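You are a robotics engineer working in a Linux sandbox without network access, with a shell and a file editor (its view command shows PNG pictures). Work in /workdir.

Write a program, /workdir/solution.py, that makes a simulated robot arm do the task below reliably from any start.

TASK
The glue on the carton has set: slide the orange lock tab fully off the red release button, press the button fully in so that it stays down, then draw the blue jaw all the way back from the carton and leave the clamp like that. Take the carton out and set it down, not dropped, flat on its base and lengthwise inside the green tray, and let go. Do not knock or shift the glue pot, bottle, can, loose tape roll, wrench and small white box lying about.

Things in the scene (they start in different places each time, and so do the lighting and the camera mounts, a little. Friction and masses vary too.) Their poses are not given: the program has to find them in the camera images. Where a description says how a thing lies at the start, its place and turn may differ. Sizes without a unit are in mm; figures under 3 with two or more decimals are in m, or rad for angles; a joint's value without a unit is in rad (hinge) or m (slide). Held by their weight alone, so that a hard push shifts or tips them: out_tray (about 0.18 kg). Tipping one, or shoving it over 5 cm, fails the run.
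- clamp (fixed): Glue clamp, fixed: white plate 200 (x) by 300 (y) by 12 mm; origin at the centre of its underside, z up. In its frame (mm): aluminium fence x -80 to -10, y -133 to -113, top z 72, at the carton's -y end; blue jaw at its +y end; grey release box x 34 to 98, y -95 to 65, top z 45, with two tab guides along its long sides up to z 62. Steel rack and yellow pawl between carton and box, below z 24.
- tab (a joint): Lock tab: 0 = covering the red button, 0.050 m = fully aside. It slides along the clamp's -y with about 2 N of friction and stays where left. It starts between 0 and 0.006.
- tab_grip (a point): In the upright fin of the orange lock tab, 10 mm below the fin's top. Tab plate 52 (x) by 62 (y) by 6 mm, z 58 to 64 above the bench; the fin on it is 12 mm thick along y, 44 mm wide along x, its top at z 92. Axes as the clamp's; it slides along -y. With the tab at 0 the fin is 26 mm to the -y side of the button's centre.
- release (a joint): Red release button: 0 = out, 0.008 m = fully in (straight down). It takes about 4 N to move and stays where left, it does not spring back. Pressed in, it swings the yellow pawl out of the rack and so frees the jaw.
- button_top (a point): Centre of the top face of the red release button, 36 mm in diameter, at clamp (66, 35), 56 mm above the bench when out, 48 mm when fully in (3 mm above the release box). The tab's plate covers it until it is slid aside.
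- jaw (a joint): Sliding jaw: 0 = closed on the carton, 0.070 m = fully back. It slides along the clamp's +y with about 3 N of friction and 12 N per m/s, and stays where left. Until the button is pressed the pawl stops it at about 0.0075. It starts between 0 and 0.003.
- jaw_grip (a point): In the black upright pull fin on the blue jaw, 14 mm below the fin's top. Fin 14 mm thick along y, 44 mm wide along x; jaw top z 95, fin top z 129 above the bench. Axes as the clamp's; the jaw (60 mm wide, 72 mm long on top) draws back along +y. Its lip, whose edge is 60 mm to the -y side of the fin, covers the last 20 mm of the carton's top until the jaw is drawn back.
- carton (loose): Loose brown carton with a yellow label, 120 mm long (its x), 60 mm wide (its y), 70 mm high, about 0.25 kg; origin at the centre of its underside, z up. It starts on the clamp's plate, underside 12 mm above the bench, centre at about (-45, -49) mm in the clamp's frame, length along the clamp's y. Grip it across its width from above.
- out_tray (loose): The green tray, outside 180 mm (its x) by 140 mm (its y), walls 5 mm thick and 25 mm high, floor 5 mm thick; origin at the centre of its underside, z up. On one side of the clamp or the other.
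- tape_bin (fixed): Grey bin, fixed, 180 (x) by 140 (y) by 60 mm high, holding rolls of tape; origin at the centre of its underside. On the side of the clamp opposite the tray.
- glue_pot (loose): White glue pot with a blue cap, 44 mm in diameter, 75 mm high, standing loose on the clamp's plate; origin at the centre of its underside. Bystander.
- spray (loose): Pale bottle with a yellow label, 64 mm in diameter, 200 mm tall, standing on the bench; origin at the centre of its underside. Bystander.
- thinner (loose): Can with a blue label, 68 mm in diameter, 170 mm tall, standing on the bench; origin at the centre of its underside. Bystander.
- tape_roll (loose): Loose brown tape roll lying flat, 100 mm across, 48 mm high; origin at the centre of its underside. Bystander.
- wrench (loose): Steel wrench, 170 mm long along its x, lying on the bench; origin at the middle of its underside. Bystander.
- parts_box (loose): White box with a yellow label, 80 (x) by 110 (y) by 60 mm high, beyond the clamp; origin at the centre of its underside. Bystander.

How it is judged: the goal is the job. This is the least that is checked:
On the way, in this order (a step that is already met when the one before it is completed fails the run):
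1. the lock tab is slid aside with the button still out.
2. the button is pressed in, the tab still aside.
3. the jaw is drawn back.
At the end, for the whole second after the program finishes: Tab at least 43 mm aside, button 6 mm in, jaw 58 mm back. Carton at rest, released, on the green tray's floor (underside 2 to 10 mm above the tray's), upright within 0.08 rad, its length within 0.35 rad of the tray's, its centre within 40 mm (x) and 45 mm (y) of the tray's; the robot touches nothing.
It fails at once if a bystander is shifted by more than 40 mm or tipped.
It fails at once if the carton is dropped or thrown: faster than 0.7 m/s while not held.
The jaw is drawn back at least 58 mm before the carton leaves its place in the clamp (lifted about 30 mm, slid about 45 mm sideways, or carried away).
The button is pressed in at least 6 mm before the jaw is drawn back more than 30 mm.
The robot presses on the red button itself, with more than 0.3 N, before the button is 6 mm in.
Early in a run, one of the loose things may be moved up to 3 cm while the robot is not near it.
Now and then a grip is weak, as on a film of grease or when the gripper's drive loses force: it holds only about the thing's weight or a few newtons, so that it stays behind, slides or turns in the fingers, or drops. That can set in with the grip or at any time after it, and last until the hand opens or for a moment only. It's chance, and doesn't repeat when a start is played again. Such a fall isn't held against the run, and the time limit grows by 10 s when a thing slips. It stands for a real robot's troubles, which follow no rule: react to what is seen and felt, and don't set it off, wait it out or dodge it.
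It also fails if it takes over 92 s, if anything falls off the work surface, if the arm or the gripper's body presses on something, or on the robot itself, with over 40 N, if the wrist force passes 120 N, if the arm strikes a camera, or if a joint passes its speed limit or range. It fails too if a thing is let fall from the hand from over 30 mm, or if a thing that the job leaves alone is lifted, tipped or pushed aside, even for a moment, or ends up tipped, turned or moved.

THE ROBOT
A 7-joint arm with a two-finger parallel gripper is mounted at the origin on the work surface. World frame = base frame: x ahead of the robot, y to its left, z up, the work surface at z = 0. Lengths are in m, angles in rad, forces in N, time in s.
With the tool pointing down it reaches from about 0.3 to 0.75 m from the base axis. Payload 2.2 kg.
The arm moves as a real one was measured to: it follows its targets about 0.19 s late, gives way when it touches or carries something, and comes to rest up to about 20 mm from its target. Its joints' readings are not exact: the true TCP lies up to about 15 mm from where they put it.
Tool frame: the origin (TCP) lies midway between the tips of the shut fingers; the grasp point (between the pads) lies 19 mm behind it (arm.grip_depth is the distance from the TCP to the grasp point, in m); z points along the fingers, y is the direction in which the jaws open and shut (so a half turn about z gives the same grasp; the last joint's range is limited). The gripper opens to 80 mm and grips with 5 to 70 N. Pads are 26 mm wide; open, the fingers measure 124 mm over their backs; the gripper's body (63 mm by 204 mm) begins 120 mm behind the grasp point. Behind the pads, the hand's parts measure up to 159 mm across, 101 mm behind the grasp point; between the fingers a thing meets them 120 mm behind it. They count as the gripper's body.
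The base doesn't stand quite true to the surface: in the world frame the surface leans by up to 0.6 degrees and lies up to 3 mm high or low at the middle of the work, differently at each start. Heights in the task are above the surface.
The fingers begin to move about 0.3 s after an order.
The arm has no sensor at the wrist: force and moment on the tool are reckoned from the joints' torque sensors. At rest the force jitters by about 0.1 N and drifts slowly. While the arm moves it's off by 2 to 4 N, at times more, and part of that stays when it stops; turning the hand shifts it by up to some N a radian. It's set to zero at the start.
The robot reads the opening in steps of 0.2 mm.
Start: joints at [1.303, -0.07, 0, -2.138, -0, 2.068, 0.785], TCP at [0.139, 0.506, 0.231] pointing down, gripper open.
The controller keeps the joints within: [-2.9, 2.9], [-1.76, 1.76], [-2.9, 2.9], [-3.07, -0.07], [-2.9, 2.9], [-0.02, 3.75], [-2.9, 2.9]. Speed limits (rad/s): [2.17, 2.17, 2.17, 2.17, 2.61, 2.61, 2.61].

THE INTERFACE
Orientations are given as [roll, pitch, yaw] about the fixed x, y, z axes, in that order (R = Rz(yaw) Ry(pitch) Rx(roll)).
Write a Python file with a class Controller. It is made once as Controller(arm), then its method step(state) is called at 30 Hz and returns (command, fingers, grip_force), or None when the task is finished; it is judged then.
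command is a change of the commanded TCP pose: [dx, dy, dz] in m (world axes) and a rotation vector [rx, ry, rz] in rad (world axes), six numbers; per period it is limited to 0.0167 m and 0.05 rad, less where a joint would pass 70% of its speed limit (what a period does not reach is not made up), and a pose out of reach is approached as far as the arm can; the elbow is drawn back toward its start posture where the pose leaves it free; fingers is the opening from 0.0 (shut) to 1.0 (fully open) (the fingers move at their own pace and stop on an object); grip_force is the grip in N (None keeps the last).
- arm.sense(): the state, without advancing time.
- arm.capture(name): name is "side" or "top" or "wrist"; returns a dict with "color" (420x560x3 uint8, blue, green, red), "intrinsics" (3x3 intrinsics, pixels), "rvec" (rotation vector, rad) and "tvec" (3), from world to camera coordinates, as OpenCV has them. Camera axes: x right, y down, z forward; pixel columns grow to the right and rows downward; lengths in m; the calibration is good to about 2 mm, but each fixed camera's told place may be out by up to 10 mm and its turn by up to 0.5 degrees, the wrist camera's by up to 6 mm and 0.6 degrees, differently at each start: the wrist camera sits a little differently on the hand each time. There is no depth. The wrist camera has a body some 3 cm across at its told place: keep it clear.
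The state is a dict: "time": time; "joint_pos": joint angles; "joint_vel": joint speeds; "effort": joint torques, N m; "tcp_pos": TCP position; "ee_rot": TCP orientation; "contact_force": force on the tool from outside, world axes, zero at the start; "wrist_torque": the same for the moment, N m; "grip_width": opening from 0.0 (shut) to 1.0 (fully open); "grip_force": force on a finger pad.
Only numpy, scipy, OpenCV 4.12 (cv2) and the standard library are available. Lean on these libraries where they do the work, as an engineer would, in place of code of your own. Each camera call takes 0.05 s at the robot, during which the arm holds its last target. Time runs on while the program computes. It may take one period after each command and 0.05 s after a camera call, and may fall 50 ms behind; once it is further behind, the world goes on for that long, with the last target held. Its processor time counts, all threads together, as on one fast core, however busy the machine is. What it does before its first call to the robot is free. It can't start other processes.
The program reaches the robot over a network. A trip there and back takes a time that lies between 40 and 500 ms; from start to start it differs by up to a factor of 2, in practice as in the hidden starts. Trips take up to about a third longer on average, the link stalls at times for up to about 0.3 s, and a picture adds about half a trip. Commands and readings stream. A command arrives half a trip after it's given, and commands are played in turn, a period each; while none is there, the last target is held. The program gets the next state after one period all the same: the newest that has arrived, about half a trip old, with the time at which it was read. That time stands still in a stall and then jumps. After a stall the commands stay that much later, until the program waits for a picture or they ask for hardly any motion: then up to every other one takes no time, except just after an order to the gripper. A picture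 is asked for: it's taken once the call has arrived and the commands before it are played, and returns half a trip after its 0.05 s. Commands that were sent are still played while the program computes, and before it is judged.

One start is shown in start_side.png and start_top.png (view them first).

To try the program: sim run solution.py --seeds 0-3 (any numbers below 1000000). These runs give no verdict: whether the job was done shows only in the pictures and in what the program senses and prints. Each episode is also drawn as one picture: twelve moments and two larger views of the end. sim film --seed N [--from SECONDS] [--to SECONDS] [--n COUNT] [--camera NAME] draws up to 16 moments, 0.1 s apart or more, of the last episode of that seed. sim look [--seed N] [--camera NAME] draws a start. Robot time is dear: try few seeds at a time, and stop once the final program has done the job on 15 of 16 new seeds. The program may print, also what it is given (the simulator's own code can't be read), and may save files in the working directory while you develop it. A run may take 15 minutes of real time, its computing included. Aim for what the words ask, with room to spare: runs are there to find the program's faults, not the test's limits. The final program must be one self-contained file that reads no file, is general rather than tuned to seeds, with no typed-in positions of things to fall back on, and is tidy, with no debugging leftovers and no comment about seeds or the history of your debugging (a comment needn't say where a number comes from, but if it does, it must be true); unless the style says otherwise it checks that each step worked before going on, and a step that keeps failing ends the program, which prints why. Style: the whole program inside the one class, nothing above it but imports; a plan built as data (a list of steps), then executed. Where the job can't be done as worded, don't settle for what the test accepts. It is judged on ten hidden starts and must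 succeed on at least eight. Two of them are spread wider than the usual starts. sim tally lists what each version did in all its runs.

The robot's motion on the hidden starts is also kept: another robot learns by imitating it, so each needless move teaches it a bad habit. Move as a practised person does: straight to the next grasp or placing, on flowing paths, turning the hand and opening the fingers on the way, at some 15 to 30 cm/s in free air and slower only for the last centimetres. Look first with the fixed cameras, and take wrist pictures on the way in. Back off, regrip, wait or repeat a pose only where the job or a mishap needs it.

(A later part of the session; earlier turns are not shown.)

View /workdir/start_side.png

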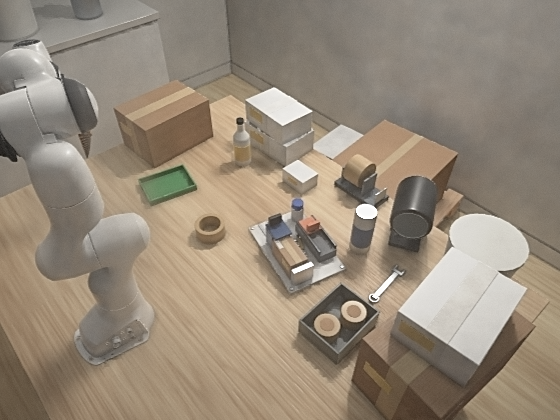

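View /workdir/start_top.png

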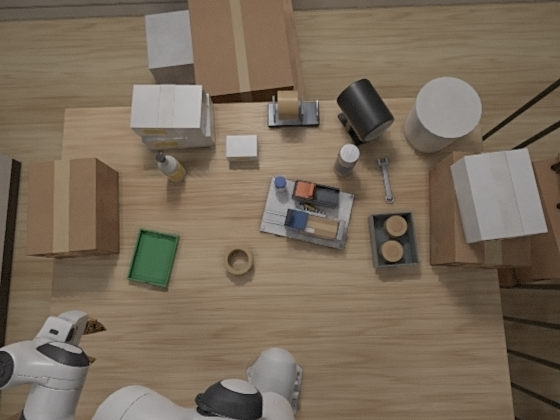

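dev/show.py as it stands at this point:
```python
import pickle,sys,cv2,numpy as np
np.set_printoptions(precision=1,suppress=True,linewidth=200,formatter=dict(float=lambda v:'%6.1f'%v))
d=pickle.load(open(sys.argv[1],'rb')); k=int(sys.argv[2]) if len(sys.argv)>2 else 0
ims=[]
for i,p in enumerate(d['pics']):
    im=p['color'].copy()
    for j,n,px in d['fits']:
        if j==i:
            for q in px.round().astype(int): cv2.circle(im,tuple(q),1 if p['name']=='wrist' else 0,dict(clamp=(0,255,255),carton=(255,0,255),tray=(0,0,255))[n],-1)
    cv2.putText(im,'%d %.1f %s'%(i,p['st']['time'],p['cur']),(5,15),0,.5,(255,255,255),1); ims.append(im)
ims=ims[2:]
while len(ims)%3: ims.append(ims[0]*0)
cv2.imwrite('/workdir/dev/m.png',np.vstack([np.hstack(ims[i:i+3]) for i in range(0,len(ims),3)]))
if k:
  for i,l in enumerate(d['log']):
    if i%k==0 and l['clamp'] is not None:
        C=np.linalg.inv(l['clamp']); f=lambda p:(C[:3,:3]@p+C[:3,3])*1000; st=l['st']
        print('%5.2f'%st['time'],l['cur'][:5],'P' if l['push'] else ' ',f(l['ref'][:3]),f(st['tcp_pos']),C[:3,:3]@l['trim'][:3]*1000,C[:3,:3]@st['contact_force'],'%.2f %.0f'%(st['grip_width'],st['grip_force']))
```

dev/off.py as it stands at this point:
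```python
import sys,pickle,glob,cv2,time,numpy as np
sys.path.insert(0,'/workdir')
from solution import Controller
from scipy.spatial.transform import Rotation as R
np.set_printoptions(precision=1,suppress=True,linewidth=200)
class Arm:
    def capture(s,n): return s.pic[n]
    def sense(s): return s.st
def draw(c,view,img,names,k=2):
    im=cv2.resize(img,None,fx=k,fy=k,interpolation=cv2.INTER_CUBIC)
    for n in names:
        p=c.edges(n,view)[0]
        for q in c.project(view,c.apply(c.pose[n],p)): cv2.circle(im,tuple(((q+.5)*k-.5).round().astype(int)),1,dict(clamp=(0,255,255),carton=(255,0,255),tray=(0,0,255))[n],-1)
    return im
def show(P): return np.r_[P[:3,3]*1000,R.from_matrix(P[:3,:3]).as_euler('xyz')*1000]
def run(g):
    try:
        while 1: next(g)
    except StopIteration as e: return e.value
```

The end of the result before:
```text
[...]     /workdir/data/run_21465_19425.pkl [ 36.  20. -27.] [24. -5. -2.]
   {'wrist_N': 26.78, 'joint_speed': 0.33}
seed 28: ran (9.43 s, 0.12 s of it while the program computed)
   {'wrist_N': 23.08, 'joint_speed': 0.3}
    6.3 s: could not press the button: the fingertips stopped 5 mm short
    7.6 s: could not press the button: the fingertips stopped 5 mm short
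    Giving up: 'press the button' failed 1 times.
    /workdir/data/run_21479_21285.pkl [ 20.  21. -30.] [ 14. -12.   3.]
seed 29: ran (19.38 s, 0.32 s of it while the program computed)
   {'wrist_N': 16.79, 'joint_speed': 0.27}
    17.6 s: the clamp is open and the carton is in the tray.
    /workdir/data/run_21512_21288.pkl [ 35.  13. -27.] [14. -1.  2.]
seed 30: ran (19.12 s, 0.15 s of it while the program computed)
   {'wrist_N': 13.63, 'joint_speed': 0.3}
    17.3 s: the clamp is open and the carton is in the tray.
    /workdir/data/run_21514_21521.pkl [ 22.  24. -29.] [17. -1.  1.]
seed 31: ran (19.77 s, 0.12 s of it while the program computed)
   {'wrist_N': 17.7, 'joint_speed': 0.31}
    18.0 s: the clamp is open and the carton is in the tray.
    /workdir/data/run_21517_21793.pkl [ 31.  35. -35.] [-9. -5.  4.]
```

```bash
cd /workdir; awk '/^seed 2[78]/{p=1} /^seed 29/{p=0} p' dev/out.txt | head -60; python3 dev/show.py data/run_21416_17932.pkl 2 | grep -E "grip|carry" | tail -28; cp dev/m.png dev/n.png; python3 dev/show.py data/run_21479_21285.pkl 2 | tail -50
```

View /workdir/dev/n.png

View /workdir/dev/m.png

```text
seed 27: stopped at 15.65 s: the arm or the gripper's body pressed on something with over 40 N (gripper body/arm wrist3 on carton_d_c0) (15.65 s, 0.11 s of it while the program computed)
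  peaks (forces smoothed over 0.04 s; joint_speed as a share of its limit): {'wrist_N': 26.78, 'joint_speed': 0.33}
  printed:
       fit clamp top 0.94 cpu 0.06 [ 523.9 -104.    -0.4] [  -0.3   -0.7 -670.8] d [ 2.8 -2.7 -0.4]
       fit tray top 1.00 cpu 0.05 [ 483.2 -454.7   -0.6] [  -0.2   -0.  3090.6] d [-0.8  3.3 -0.6]
    0.0 done find the clamp and the tray None {'tab': 9.8, 'jaw': 0.2}
       fit clamp wrist 0.84 cpu 0.08 [ 531.7 -109.1    5.6] [   5.5  -39.3 -628.1] d [ 7.8 -5.1  5.9]
    3.4 done reach over the clamp None {'tab': 7.9, 'jaw': 1.8}
       fit clamp wrist 0.85 cpu 0.10 [ 522.4 -102.2    7.4] [   5.3   -2.9 -657.8] d [1.9 1.1 2. ]
    5.7 done slide the tab aside None {'tab': 49.8, 'jaw': 3.2}
    7.3 done press the button None {'tab': 49.8, 'jaw': 3.2}
    9.7 done draw the jaw back None {'tab': 49.8, 'jaw': 70.0}
       fit clamp wrist 0.81 cpu 0.11 [ 522.5 -103.7    5.1] [   9.2    2.9 -669.5] d [ 0.1 -1.5 -2.2]
       fit carton wrist 0.72 cpu 0.07 [ 460.4 -116.5   19.6] [ -0.1  -1.2 891.1] d [ 5.6 -2.8  2.3]
       fit tray top 1.00 cpu 0.04 [ 490.9 -480.6    2.8] [  -0.8   -0.2 3089.7] d [-0.9  3.4 -2.3]
    12.6 done grip the carton None {'tab': 50.4, 'jaw': 71.3}
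       fit carton wrist 0.65 cpu 0.03 [ 457.4 -337.1  119.1] [ 47.1 -19.4 256.3] d [2.1 3.7 0.3]
       fit tray wrist 0.62 cpu 0.03 [ 486.9 -493.9    2.5] [  -0.8   -0.2 3049. ] d [-10.   10.7  -0.3]
    14.6 done carry the carton None {'tab': 50.4, 'jaw': 71.3}
seed 28: ran (9.43 s, 0.12 s of it while the program computed)
  peaks (forces smoothed over 0.04 s; joint_speed as a share of its limit): {'wrist_N': 23.08, 'joint_speed': 0.3}
  printed:
       fit clamp top 0.92 cpu 0.07 [497.8  64.7  -0.5] [-0.4 -0.5 90.7] d [ 2.1 -0.5 -0.5]
       fit tray top 0.99 cpu 0.04 [ 524.9 -275.3   -0.6] [   0.    -0.1 3021.5] d [-3.1  2.7 -0.6]
    0.0 done find the clamp and the tray None {'tab': 11.4, 'jaw': 2.2}
       fit clamp wrist 0.81 cpu 0.06 [521.7  51.4   4.9] [-14.3 -26.1 120.4] d [ 7.9 -5.3  5.4]
    2.5 done reach over the clamp None {'tab': 8.1, 'jaw': 3.0}
       fit clamp wrist 0.68 cpu 0.07 [513.1  52.1   3.7] [ 2.2 -3.  94.9] d [ 1.  -0.4  1.4]
    4.9 done slide the tab aside None {'tab': 51.5, 'jaw': 2.6}
    6.3 done press the button the fingertips stopped 5 mm short {'tab': 51.5, 'jaw': 2.6}
    6.3 s: could not press the button: the fingertips stopped 5 mm short
    7.6 done press the button the fingertips stopped 5 mm short {'tab': 51.5, 'jaw': 2.6}
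    7.6 s: could not press the button: the fingertips stopped 5 mm short
    Giving up: 'press the button' failed 1 times.
    /workdir/data/run_21479_21285.pkl [ 20.  21. -30.] [ 14. -12.   3.]
seed 27 drawn, picture: /workdir/pics/film_25_27.png
seed 28 drawn, picture: /workdir/pics/film_25_28.png
11.49 grip    [ -44.8  -48.5  106.0] [ -40.8  -41.4  116.2] [   0.6   -1.4    1.1] [   0.8    0.0    0.6] 1.00 0
11.56 grip    [ -45.1  -48.4   99.5] [ -40.7  -44.5  116.4] [   0.4   -1.4    1.3] [   0.1   -1.7    1.1] 1.00 0
11.63 grip    [ -45.3  -48.4   92.8] [ -42.4  -47.4  115.3] [   0.2   -1.5    1.3] [  -0.7   -1.7    1.4] 1.00 0
11.69 grip    [ -45.4  -48.4   86.1] [ -44.1  -49.1  113.4] [   0.2   -1.5    1.3] [  -0.2   -1.7    1.0] 1.00 0
11.77 grip    [ -45.5  -48.5   79.4] [ -45.1  -50.8  109.2] [   0.2   -1.4    1.3] [  -0.1   -2.3    0.7] 1.00 0
11.83 grip    [ -45.5  -48.5   72.7] [ -45.9  -51.0  103.5] [   0.3   -1.2    1.3] [   0.1   -2.1    1.4] 1.00 0
11.90 grip    [ -45.6  -48.6   66.0] [ -46.4  -50.6   96.5] [   0.4   -1.0    1.3] [  -1.7   -0.8    2.5] 1.00 0
11.97 grip    [ -45.7  -48.6   59.4] [ -46.7  -50.0   89.1] [   0.5   -0.9    1.3] [  -0.7    0.4    1.7] 1.00 0
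12.03 grip    [ -45.7  -48.7   53.6] [ -46.8  -49.6   82.5] [   0.5   -0.8    1.3] [  -1.1   -1.4    0.6] 1.00 0
12.09 grip    [ -45.8  -48.7   49.3] [ -46.8  -49.1   75.1] [   0.6   -0.8    1.3] [  -0.2   -1.7   -0.0] 1.00 0
12.17 grip    [ -45.8  -48.7   46.9] [ -46.6  -48.7   67.0] [   0.7   -0.8    1.3] [  -0.5    0.2   -0.4] 1.00 0
12.23 grip    [ -45.8  -48.7   46.0] [ -46.5  -48.5   60.2] [   0.8   -0.8    1.3] [  -0.6   -0.2    1.0] 1.00 0
12.30 grip    [ -45.8  -48.7   45.8] [ -46.4  -48.3   54.1] [   0.8   -0.8    1.3] [  -0.8   -1.6   -0.0] 1.00 0
12.37 grip    [ -45.8  -48.7   45.8] [ -46.3  -48.2   48.9] [   0.8   -0.8    1.4] [  -1.1   -0.7    0.0] 1.00 0
12.43 grip    [ -45.8  -48.7   45.8] [ -46.2  -48.2   45.6] [   0.9   -0.8    1.4] [   0.4   -1.6    0.5] 1.00 0
12.68 grip    [ -45.8  -48.7   45.8] [ -46.0  -48.7   42.5] [   0.9   -0.9    1.6] [  -0.6   -1.7    1.3] 0.84 0
12.74 grip    [ -45.8  -48.7   45.8] [ -45.9  -48.7   42.5] [   0.9   -0.9    1.8] [  -0.6   -1.7    0.8] 0.76 0
12.81 carry   [ -45.8  -48.7   46.0] [ -45.9  -48.7   42.5] [   0.9   -0.9    2.0] [  -0.8   -1.4    1.0] 0.72 40
12.88 carry   [ -45.8  -48.7   47.5] [ -45.9  -48.7   42.5] [   0.9   -0.9    2.3] [  -1.0   -1.5    1.0] 0.72 40
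12.93 carry   [ -45.7  -48.7   51.3] [ -45.9  -48.7   42.5] [   0.9   -0.9    2.5] [  -0.8   -1.5    1.0] 0.72 40
13.01 carry   [ -45.7  -48.7   58.0] [ -45.9  -48.7   42.5] [   0.9   -0.9    2.7] [  -0.9   -1.5    1.0] 0.74 10
13.07 carry   [ -45.6  -48.6   67.2] [ -45.9  -48.7   42.6] [   0.9   -0.9    2.9] [  -0.9   -1.4    0.2] 0.74 8
13.13 carry   [ -45.5  -48.6   77.5] [ -45.7  -48.9   43.0] [   0.9   -0.9    3.1] [  -1.4   -1.1   -0.5] 0.74 8
13.21 carry   [ -45.4  -48.6   88.1] [ -45.5  -48.9   45.5] [   0.9   -0.8    3.2] [  -1.5   -0.8   -1.2] 0.74 8
13.27 carry   [ -45.3  -48.5   98.6] [ -45.5  -48.7   49.8] [   0.9   -0.8    3.2] [   0.8   -0.6   -1.0] 0.74 8
13.33 carry   [ -45.2  -48.5  109.2] [ -45.4  -48.6   57.6] [   0.9   -0.8    3.2] [  -0.3   -1.0   -1.9] 0.74 8
13.40 carry   [ -45.1  -48.4  119.8] [ -45.3  -48.9   67.9] [   0.9   -0.8    3.2] [  -0.6   -0.6   -1.9] 0.73 8
13.47 carry   [ -45.0  -48.4  130.3] [ -45.0  -49.3   79.8] [   0.8   -0.8    3.2] [   0.7   -1.6   -2.3] 0.72 8
 4.20 slide   [  66.0   -4.4   77.0] [  66.6   21.6   73.5] [   1.8   -0.1    0.7] [  -0.2    2.4   -0.8] 0.01 1
 4.28 slide P [  66.0  -10.3   77.0] [  66.5   15.8   74.0] [   1.8   -0.1    0.7] [  -0.6    2.8   -0.7] 0.01 1
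 4.33 slide P [  66.0  -16.3   77.0] [  66.4   11.9   74.4] [   1.8   -0.1    0.7] [  -0.1    2.4    0.5] 0.01 1
 4.40 slide P [  66.0  -22.2   77.0] [  66.3    7.4   74.9] [   1.8   -0.1    0.7] [  -0.6    3.4   -0.3] 0.01 1
 4.47 slide P [  66.0  -27.9   77.0] [  66.2    1.8   75.3] [   1.8   -0.1    0.7] [  -0.7    3.3   -0.2] 0.01 1
 4.53 slide P [  66.0  -33.0   77.0] [  66.2   -2.9   75.5] [   1.8   -0.1    0.7] [  -1.1    4.1   -0.5] 0.01 1
 4.60 slide P [  66.0  -37.3   77.0] [  66.2   -8.7   75.6] [   1.8   -0.1    0.7] [  -1.8    3.3    0.2] 0.01 1
 4.67 slide P [  66.0  -40.7   77.0] [  66.1  -14.7   75.6] [   1.8   -0.1    0.7] [   0.3    3.7   -0.5] 0.01 1
 4.73 slide P [  66.0  -43.6   77.0] [  66.0  -20.6   75.6] [   1.8   -0.1    0.7] [   1.0    2.9    0.2] 0.01 1
 4.95 press   [  65.0  -22.1   74.1] [  65.2  -21.9   74.2] [   1.8   -0.1    0.7] [  -0.4    9.9   -1.7] 0.01 5
 5.01 press   [  65.1  -21.1   74.2] [  65.2  -21.9   74.2] [   1.8   -0.1    0.7] [  -0.6    9.3   -1.4] 0.01 4
 5.08 press   [  65.1  -18.2   74.4] [  65.2  -21.6   74.2] [   1.8   -0.1    0.7] [  -1.4    5.1   -0.6] 0.01 3
 5.15 press   [  65.2  -13.2   74.8] [  65.1  -21.4   74.2] [   1.8   -0.1    0.7] [  -0.8    2.6   -0.1] 0.01 1
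 5.21 press   [  65.3   -6.3   75.4] [  65.1  -21.3   74.2] [   1.7   -0.1    0.7] [  -0.4    1.4    0.5] 0.01 0
 5.28 press   [  65.4    1.4   76.0] [  65.1  -21.2   74.2] [   1.7   -0.1    0.7] [   0.2    1.1    1.1] 0.01 0
 5.34 press   [  65.6    9.3   76.7] [  65.2  -20.2   74.4] [   1.7   -0.1    0.7] [  -0.6    0.7    1.1] 0.01 0
 5.41 press   [  65.7   17.2   77.3] [  65.4  -16.9   74.7] [   1.7   -0.1    0.7] [  -0.3   -0.1    0.4] 0.01 0
 5.47 press   [  65.8   24.6   77.7] [  65.7  -11.1   75.2] [   1.7   -0.1    0.7] [  -0.4   -0.5    1.3] 0.01 0
 5.54 press   [  65.9   30.7   77.3] [  66.1   -3.1   75.9] [   1.6   -0.1    0.7] [  -0.5    0.2    1.4] 0.01 0
 5.61 press   [  66.0   34.6   75.6] [  66.3    6.0   76.5] [   1.6   -0.1    0.7] [  -0.3   -0.7    0.2] 0.01 0
 5.67 press   [  66.0   36.5   72.7] [  65.7   15.4   76.8] [   1.6   -0.1    0.7] [  -0.2   -0.7    0.4] 0.01 0
 5.74 press   [  66.0   37.0   69.0] [  65.1   24.0   76.9] [   1.6   -0.1    0.7] [   0.8    0.0    1.3] 0.01 0
 5.81 press   [  66.0   37.0   65.0] [  64.7   30.8   76.7] [   1.7   -0.1    0.8] [  -0.3    1.3    0.8] 0.01 0
 5.88 press   [  66.0   37.0   61.0] [  64.1   35.7   76.0] [   1.8   -0.1    0.7] [   0.5    1.9    1.7] 0.01 0
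 5.94 press   [  66.0   37.0   57.0] [  63.5   37.4   74.2] [   1.9   -0.2    0.7] [  -0.1    0.9    1.6] 0.01 0
 6.01 press   [  66.0   37.0   53.0] [  63.3   37.7   71.3] [   2.1   -0.3    0.7] [  -0.1    0.0    1.7] 0.01 0
 6.08 press   [  66.0   37.0   49.0] [  63.3   37.4   66.9] [   2.3   -0.3    0.7] [   0.4   -0.4    0.9] 0.01 0
 6.15 press P [  66.0   37.0   45.0] [  63.4   37.1   62.4] [   2.4   -0.3    0.7] [   1.0    0.7    0.5] 0.01 0
 6.21 press P [  66.0   37.0   41.0] [  63.7   37.1   58.8] [   2.4   -0.3    0.7] [  -3.2   -0.2    6.0] 0.01 3
 6.28 press P [  66.0   37.0   37.2] [  63.7   37.2   55.7] [   2.4   -0.3    0.7] [  -2.2    1.7    4.3] 0.01 2
 6.34 press   [  64.0   37.2   53.5] [  64.0   37.2   53.5] [   2.4   -0.3    0.7] [  -6.4    0.5   15.1] 0.01 8
 6.41 press   [  64.0   37.2   54.0] [  64.5   37.2   53.6] [   2.4   -0.3    0.7] [  -5.6    0.9   11.0] 0.01 6
 6.47 press   [  64.2   37.2   56.0] [  64.5   37.2   53.5] [   2.3   -0.3    0.7] [  -6.7    1.1   12.5] 0.01 6
 6.54 press   [  64.5   37.1   60.2] [  64.7   37.3   53.9] [   2.3   -0.3    0.7] [  -2.9    0.4    6.4] 0.01 3
 6.61 press   [  65.0   37.1   66.0] [  64.9   37.3   54.2] [   2.2   -0.4    0.7] [  -1.1    0.8    3.1] 0.01 1
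 6.67 press   [  65.5   37.0   71.0] [  65.0   37.3   54.5] [   2.2   -0.4    0.7] [  -0.6    0.9    1.4] 0.01 1
 6.74 press   [  65.8   37.0   73.2] [  65.0   37.4   55.3] [   2.1   -0.4    0.7] [  -0.1    1.1   -0.1] 0.01 0
 6.82 press   [  66.0   37.0   72.2] [  64.5   37.4   57.9] [   2.1   -0.4    0.7] [  -0.8    0.1    0.1] 0.01 0
 6.88 press   [  66.0   37.0   69.0] [  65.1   37.6   61.6] [   2.1   -0.4    0.7] [  -0.1    1.2   -0.4] 0.01 0
 6.94 press   [  66.0   37.0   65.0] [  66.6   37.8   66.9] [   2.0   -0.5    0.7] [  -0.9    0.3    1.1] 0.01 0
 7.01 press   [  66.0   37.0   61.0] [  68.8   37.7   71.3] [   1.9   -0.5    0.7] [  -0.1    0.3    0.3] 0.01 0
 7.08 press   [  66.0   37.0   57.0] [  70.5   37.3   73.0] [   1.6   -0.5    0.7] [   1.8    0.3    1.5] 0.01 0
 7.14 press   [  66.0   37.0   53.0] [  70.1   36.7   71.8] [   1.3   -0.5    0.7] [  -0.0    0.8    2.7] 0.01 0
 7.21 press   [  66.0   37.0   49.0] [  69.5   36.4   69.0] [   1.1   -0.5    0.7] [  -1.3    0.6    2.8] 0.01 0
 7.28 press P [  66.0   37.0   45.0] [  69.2   36.5   65.0] [   0.9   -0.5    0.7] [   0.4   -0.4    1.8] 0.01 0
 7.35 press P [  66.0   37.0   41.0] [  69.0   36.6   59.7] [   0.9   -0.5    0.7] [  -0.4    0.4    0.7] 0.01 0
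 7.41 press P [  66.0   37.0   37.2] [  68.9   36.6   55.4] [   0.9   -0.5    0.7] [  -1.0    0.1    0.0] 0.01 0
 7.48 press P [  66.0   37.0   33.7] [  69.8   36.7   53.5] [   0.9   -0.5    0.7] [  -7.7    0.8   14.3] 0.01 7
 7.54 press P [  66.0   37.0   30.6] [  70.0   36.6   53.7] [   0.9   -0.5    0.7] [  -4.2    0.3   10.3] 0.01 5
 7.61 press   [  70.1   36.7   53.4] [  70.1   36.7   53.4] [   0.9   -0.5    0.7] [  -8.2    0.2   16.5] 0.01 8
```

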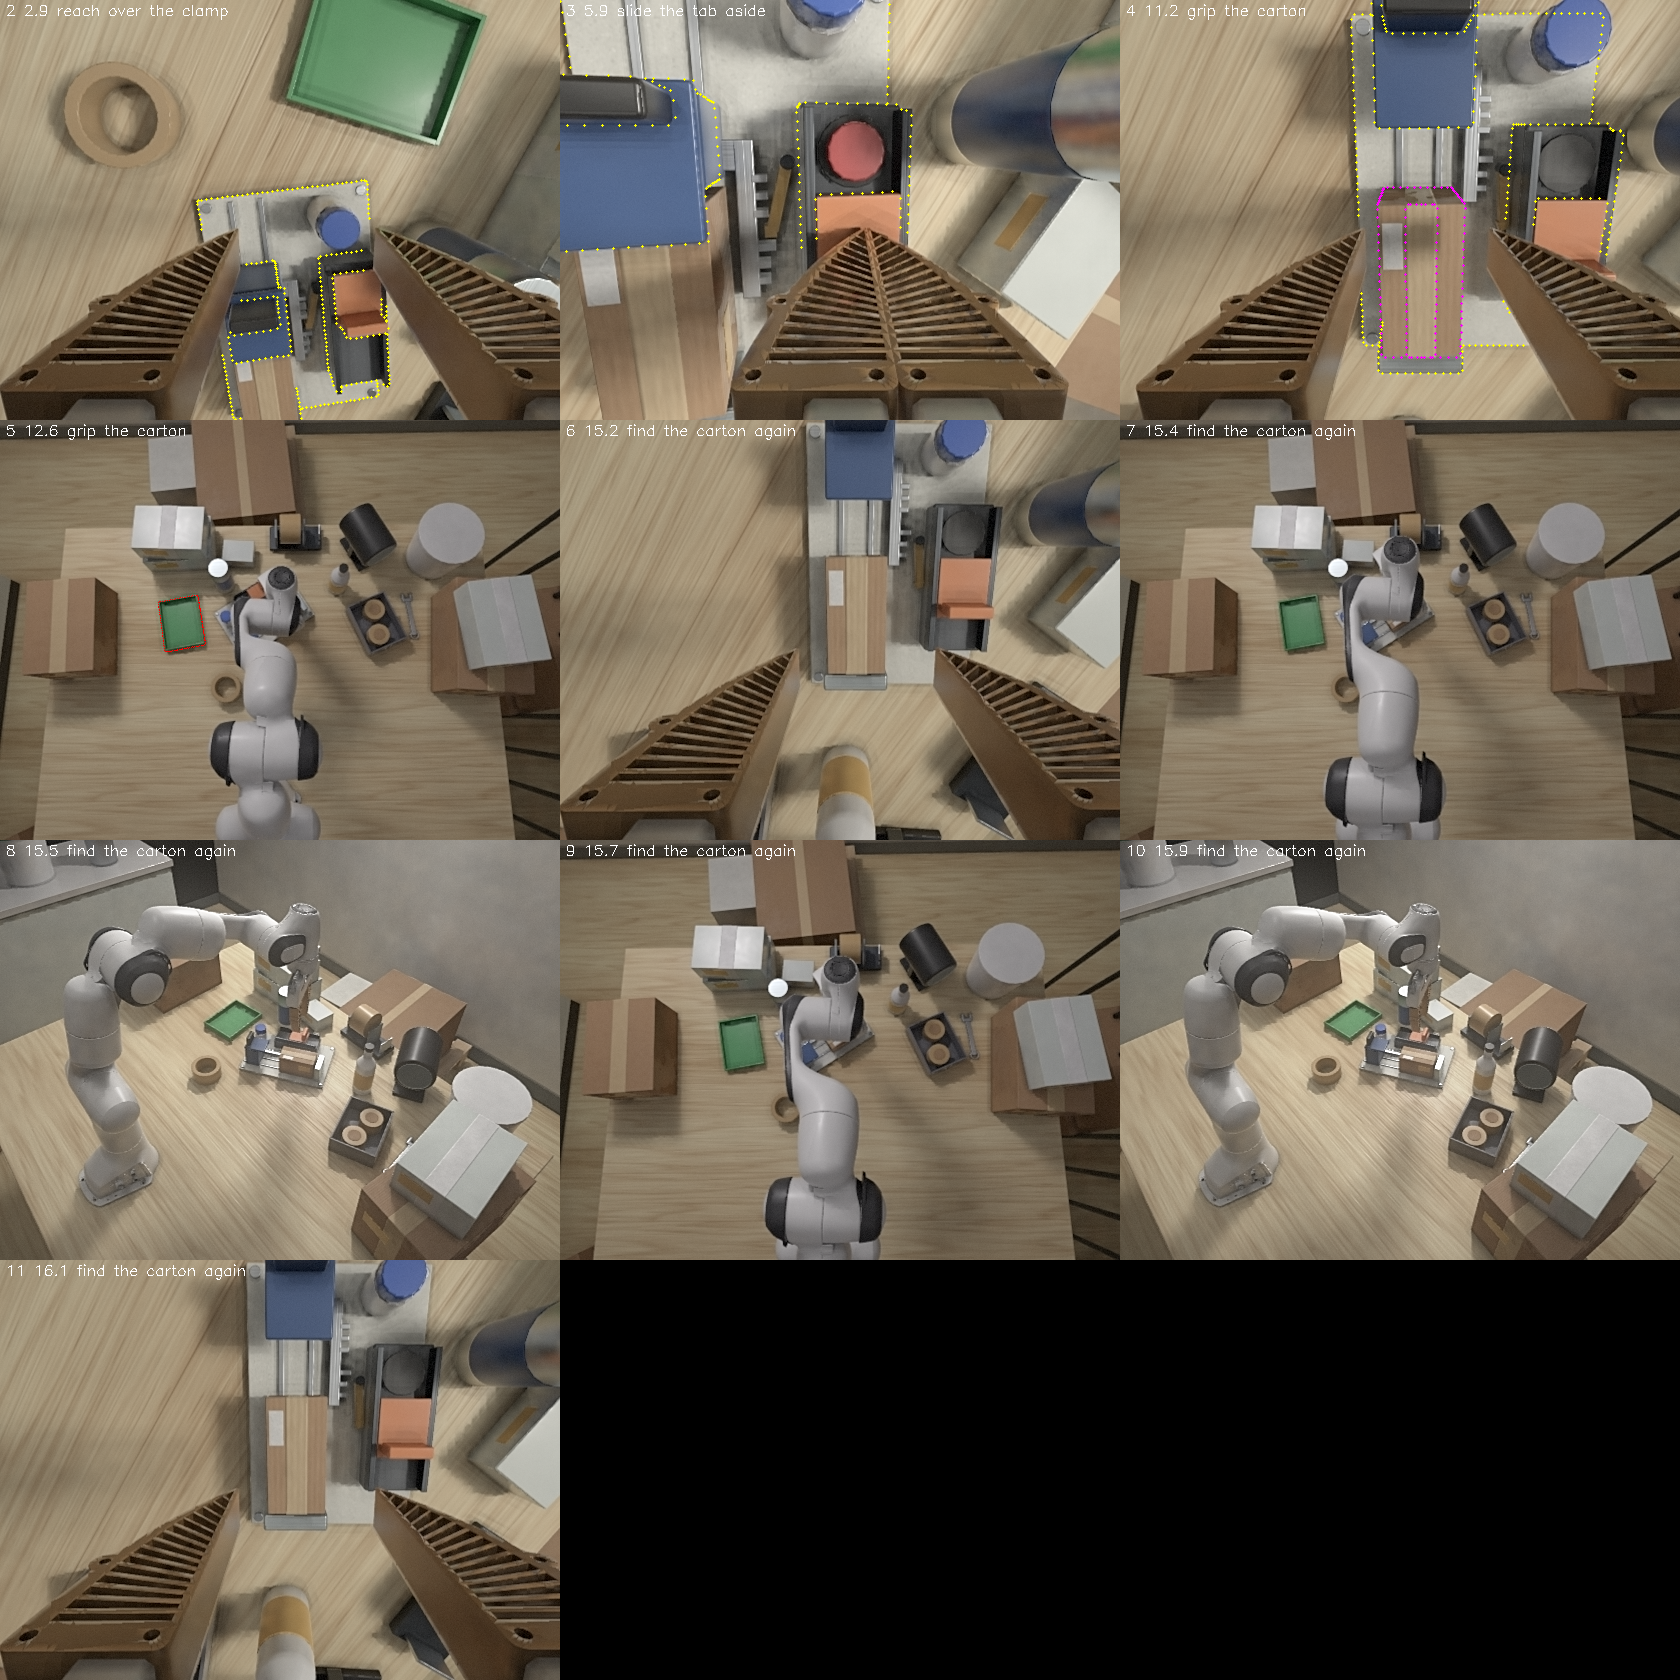

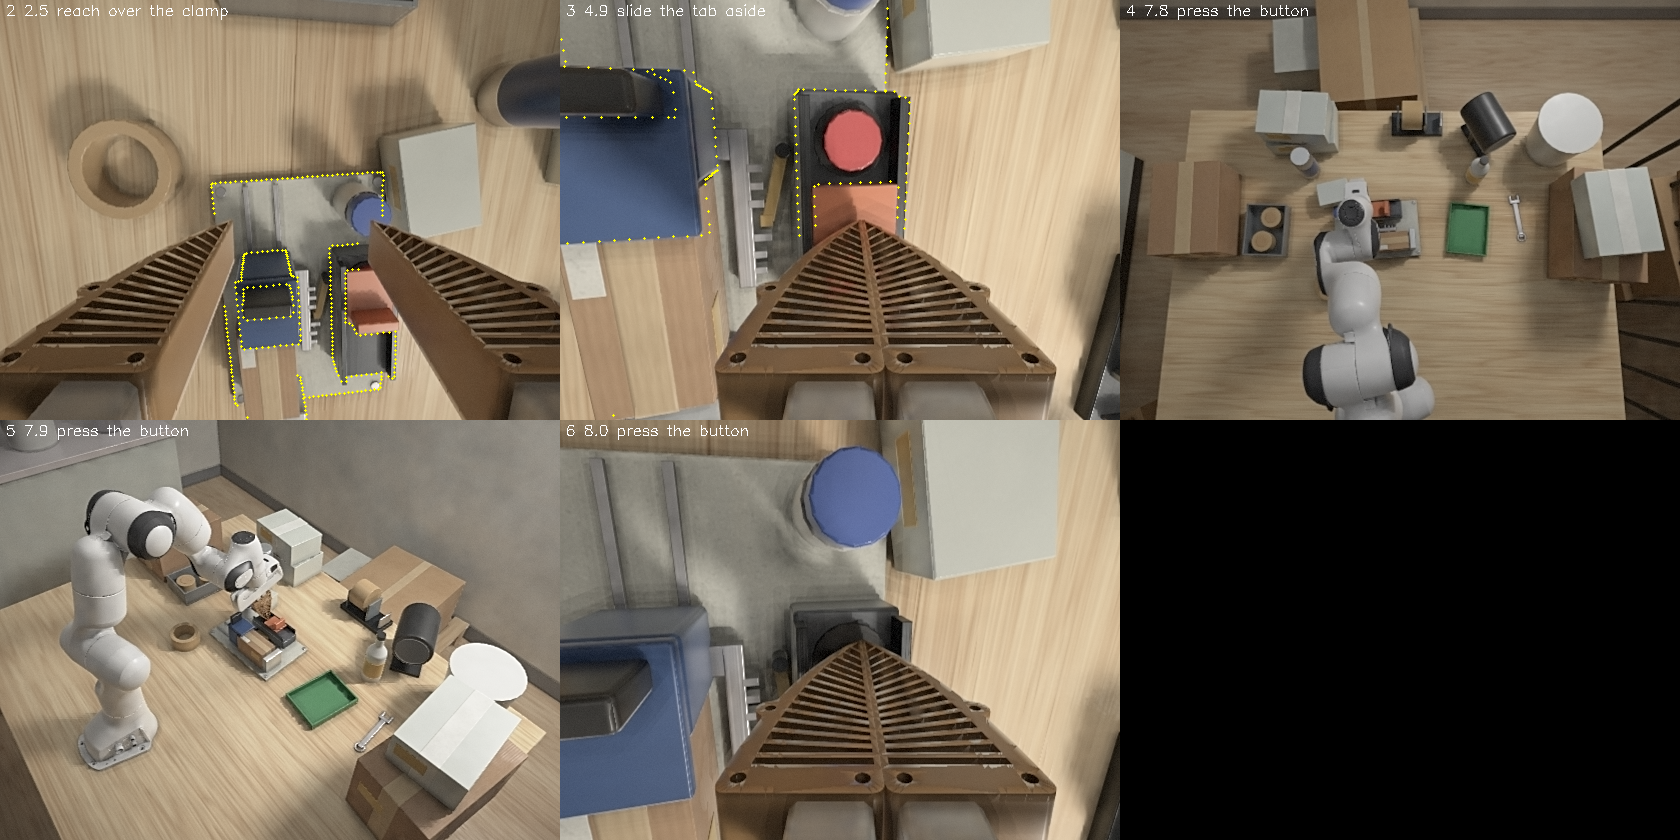

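```bash
cd /workdir; sim film --seed 27 --from 14.4 --to 15.65 --n 4 --camera side; cat > dev/k.py <<'E'
import pickle,glob,numpy as np
from scipy.spatial.transform import Rotation as R
np.set_printoptions(precision=1,suppress=True,linewidth=200)
for f in sorted(glob.glob('data/run_21*')):
    d=pickle.load(open(f,'rb')); L=d['log']; loc=lambda l:(np.linalg.inv(l['clamp'])@np.r_[l['st']['tcp_pos'],1])[:3]*1000
    b=[l for l in L if l['cur'][:5] in('press','draw ')]; l=min(b,key=lambda l:loc(l)[2]); first=[l for l in L if l['cur'][:5]=='slide'][0]['clamp']
    E=np.linalg.inv(d['mount'])@d['told']
    print(f[-15:],'button',loc(l),'by first fit %.1f'%((np.linalg.inv(first)@np.r_[l['st']['tcp_pos'],1])[2]*1000),'tab y %.1f'%min(loc(l)[1] for l in b[:20]),'mount',E[:3,3]*1000,R.from_matrix(E[:3,:3]).as_rotvec()*1000)
E
python3 dev/k.py
```

View /workdir/pics/film_25_27.png

```text
picture: /workdir/pics/part_0_27.png
21282_13830.pkl button [67.7 38.1 47. ] by first fit 50.5 tab y -21.4 mount [-4.8 -1.7 -3.5] [ 1.2 -0.9 -2.6]
21283_13829.pkl button [66.  34.9 48.7] by first fit 52.5 tab y -20.8 mount [-2.  -0.3 -5.1] [-2.2 -1.   1.1]
21285_13834.pkl button [67.8 39.4 46.8] by first fit 50.9 tab y -21.9 mount [-0.4  1.3  0.3] [-0.1  0.7 -0.4]
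21286_13832.pkl button [67.5 37.5 49.2] by first fit 50.5 tab y -22.2 mount [-0.3 -1.9  3.3] [-1.5  0.5  2.6]
21400_17930.pkl button [68.1 39.  46.8] by first fit 53.4 tab y -21.4 mount [-2.7 -0.4  1.6] [ 2.3 -0.4 -0.4]
21402_17931.pkl button [67.2 36.2 46.8] by first fit 52.0 tab y -21.3 mount [-0.6 -0.2  1.9] [-1.6  0.6  1.6]
21404_17933.pkl button [68.3 39.1 46.1] by first fit 51.8 tab y -21.8 mount [ 1.  -0.7  4.4] [ 3.3  1.4 -1.9]
21416_17932.pkl button [65.3 36.9 49.9] by first fit 52.7 tab y -20.3 mount [ 1.  -0.9 -1.4] [ 0.5 -0.3  1.4]
21451_19336.pkl button [67.7 36.9 47.3] by first fit 52.9 tab y -21.8 mount [-5.3  4.5 -2.6] [-1.8 -1.7  1.9]
21453_19404.pkl button [67.6 37.7 48.4] by first fit 52.0 tab y -21.8 mount [1.6 4.1 1. ] [-2.  -0.4  1.2]
21465_19425.pkl button [66.4 37.6 50.9] by first fit 54.0 tab y -21.5 mount [4.1 1.4 0.7] [-0.8  1.3 -1. ]
21479_21285.pkl button [69.1 36.5 53.2] by first fit 54.9 tab y -22.3 mount [-3.9  2.8 -0.7] [-0.3 -1.6 -0.3]
21512_21288.pkl button [66.9 39.2 50.3] by first fit 53.0 tab y -21.4 mount [ 2.4 -0.6  2.2] [-0.7  0.1  2.4]
21514_21521.pkl button [64.5 36.5 48.9] by first fit 53.6 tab y -21.6 mount [ 2.3  0.2 -2.4] [-1.2 -0.6  1.2]
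21517_21793.pkl button [67.6 38.8 47.6] by first fit 52.5 tab y -21.5 mount [-3.6 -4.6  0.8] [ 3.8 -0.7 -2.7]
```

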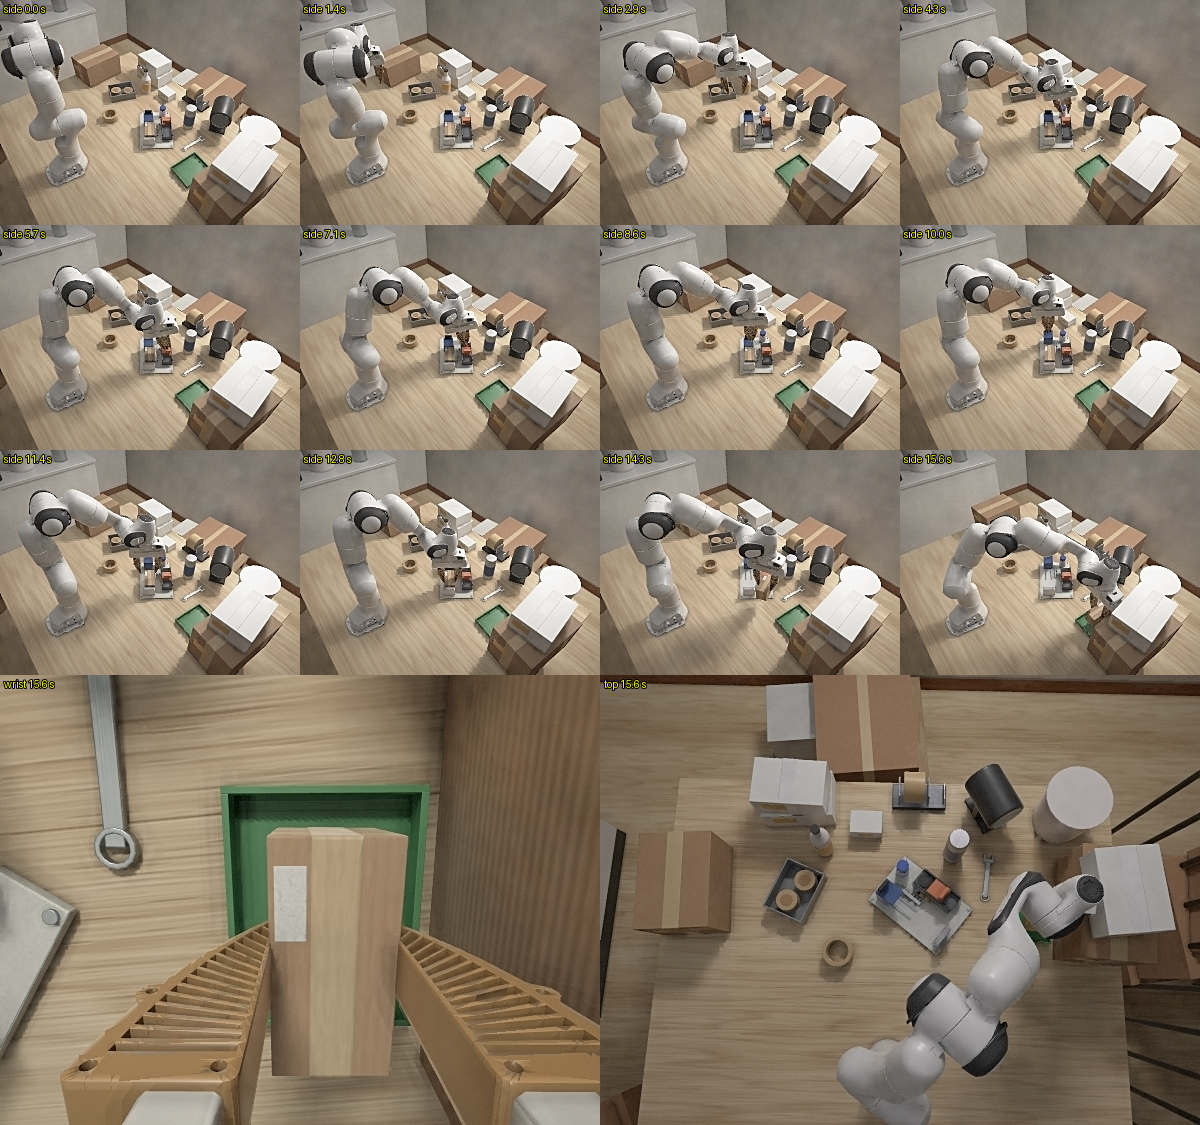

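```bash
cd /workdir; cat > dev/l.py <<'E'
from off import *
from scipy.ndimage import distance_transform_edt
d=pickle.load(open(glob.glob('data/probe*')[0],'rb')); out=[]
for s in list(range(2,42))[:36]:
    a=Arm(); a.pic=dict(top=dict(d['top'],color=cv2.imread(f'data/looktop_{s}.png'))); c=Controller(a); v=c.look('top')
    g=np.stack(np.meshgrid(np.arange(.75,.15,-.004),np.arange(.68,-.68,-.004),0,indexing='ij'),-1)[:,:,0]; px=c.project(v,g)
    f=cv2.GaussianBlur(c.sample(v.image,px),(0,0),1); med=np.median(f[:,50:-50],axis=(0,1))
    dif=f-med; ch=np.hypot(dif[...,1],dif[...,2]*.5); gr=np.hypot(cv2.Sobel(f[...,0],-1,1,0),cv2.Sobel(f[...,0],-1,0,1))/8
    im=c.sample(a.pic['top']['color'],px).copy(); im[gr>.016]=(255,0,0); im[ch>.045]=(0,0,255)
    out.append(im)
cv2.imwrite('dev/m.png',np.vstack([np.hstack(out[i:i+4]) for i in range(0,36,4)]))
P=pickle.load(open('data/run_21285_13834.pkl','rb'))['pics'][-6]['color']; Q=pickle.load(open('data/run_21286_13832.pkl','rb'))['pics'][-6]['color'];S=pickle.load(open('data/run_21416_17932.pkl','rb'))['pics'][-6]['color']
cv2.imwrite('dev/n.png',np.hstack([cv2.resize(x,None,fx=4,fy=4,interpolation=cv2.INTER_CUBIC) for x in(P[110:270,205:325],Q[115:275,245:365],S[115:275,240:360])]))
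E
python3 dev/l.py; grep -A1 -E "fit carton wrist" dev/out.txt | grep "fit tray wrist"
```

View /workdir/dev/m.png

View /workdir/dev/n.png

```text
       fit tray wrist 0.68 cpu 0.06 [ 391.8 -440.2    3.5] [  0.5   0.2 180.7] d [-4.2 -1.6  0.4]
       fit tray wrist 0.41 cpu 0.05 [ 387.6 -439.2    6.8] [  1.    1.6 186.4] d [-4.2  0.9  3.3]
       fit tray wrist 0.94 cpu 0.08 [ 398.6 -405.9    4.1] [ -1.9  -0.1 115.1] d [-3.7 -6.8  5.2]
       fit tray wrist 0.80 cpu 0.07 [ 395.8 -405.8    6.6] [ -1.4   4.3 108.6] d [-2.8  0.1  2.5]
       fit tray wrist 0.38 cpu 0.07 [ 575.7 -368.7   -1. ] [   1.7    1.1 -158.3] d [-0.6 11.2 -2.9]
       fit tray wrist 0.97 cpu 0.06 [ 556.1 -355.2   -0.1] [  1.2   1.3 -77.8] d [-2.1  0.7 -2.1]
       fit tray wrist 0.83 cpu 0.08 [ 386.  -321.5    0.3] [   -0.3     0.1 -3089.1] d [-1.8 -0.9 -1.1]
       fit tray wrist 0.99 cpu 0.04 [ 382.9 -309.2    2.1] [   -0.8    -1.5 -3082.9] d [-3.1 12.3  1.9]
       fit tray wrist 0.96 cpu 0.08 [402.4 279.8  -2.9] [    0.1     0.7 -3107.7] d [-2.2 -0.9 -3. ]
       fit tray wrist 0.98 cpu 0.04 [403.8 280.2  -3.6] [   -0.1    -2.2 -3110.3] d [ 1.4  0.5 -0.7]
       fit tray wrist 0.99 cpu 0.04 [511.6 355.8  -0.6] [  -2.2   -2.5 -156.7] d [ -2.6 -14.6   3.9]
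       fit tray wrist 0.99 cpu 0.07 [515.9 355.   -5.7] [  -1.9   -4.6 -150.9] d [ 4.3 -0.8 -5.1]
       fit tray wrist 0.62 cpu 0.03 [ 486.9 -493.9    2.5] [  -0.8   -0.2 3049. ] d [-10.   10.7  -0.3]
       fit tray wrist 0.56 cpu 0.04 [ 528.9 -250.1   -1.1] [   0.3   -0.3 3125.8] d [-10.    3.3  -0.2]
       fit tray wrist 0.96 cpu 0.05 [ 525.8 -232.2   -1.5] [  -0.8    0.4 3141. ] d [-7.1 -2.8 -0.6]
       fit tray wrist 0.83 cpu 0.06 [ 425.9 -331.8   -1.9] [  0.3   0.  167.2] d [-4.9 10.9  0.2]
       fit tray wrist 1.00 cpu 0.08 [ 423.9 -323.7    3.3] [ -0.2  -2.  162.3] d [-2.1  8.2  5.3]
       fit tray wrist 0.70 cpu 0.04 [ 525.8 -383.3    0.7] [   -0.7    -0.2 -3053.1] d [-9.7 14.7 -0.4]
       fit tray wrist 0.99 cpu 0.05 [ 522.6 -375.     4.8] [   -1.     -1.3 -3049. ] d [-3.2  8.3  4.1]
```

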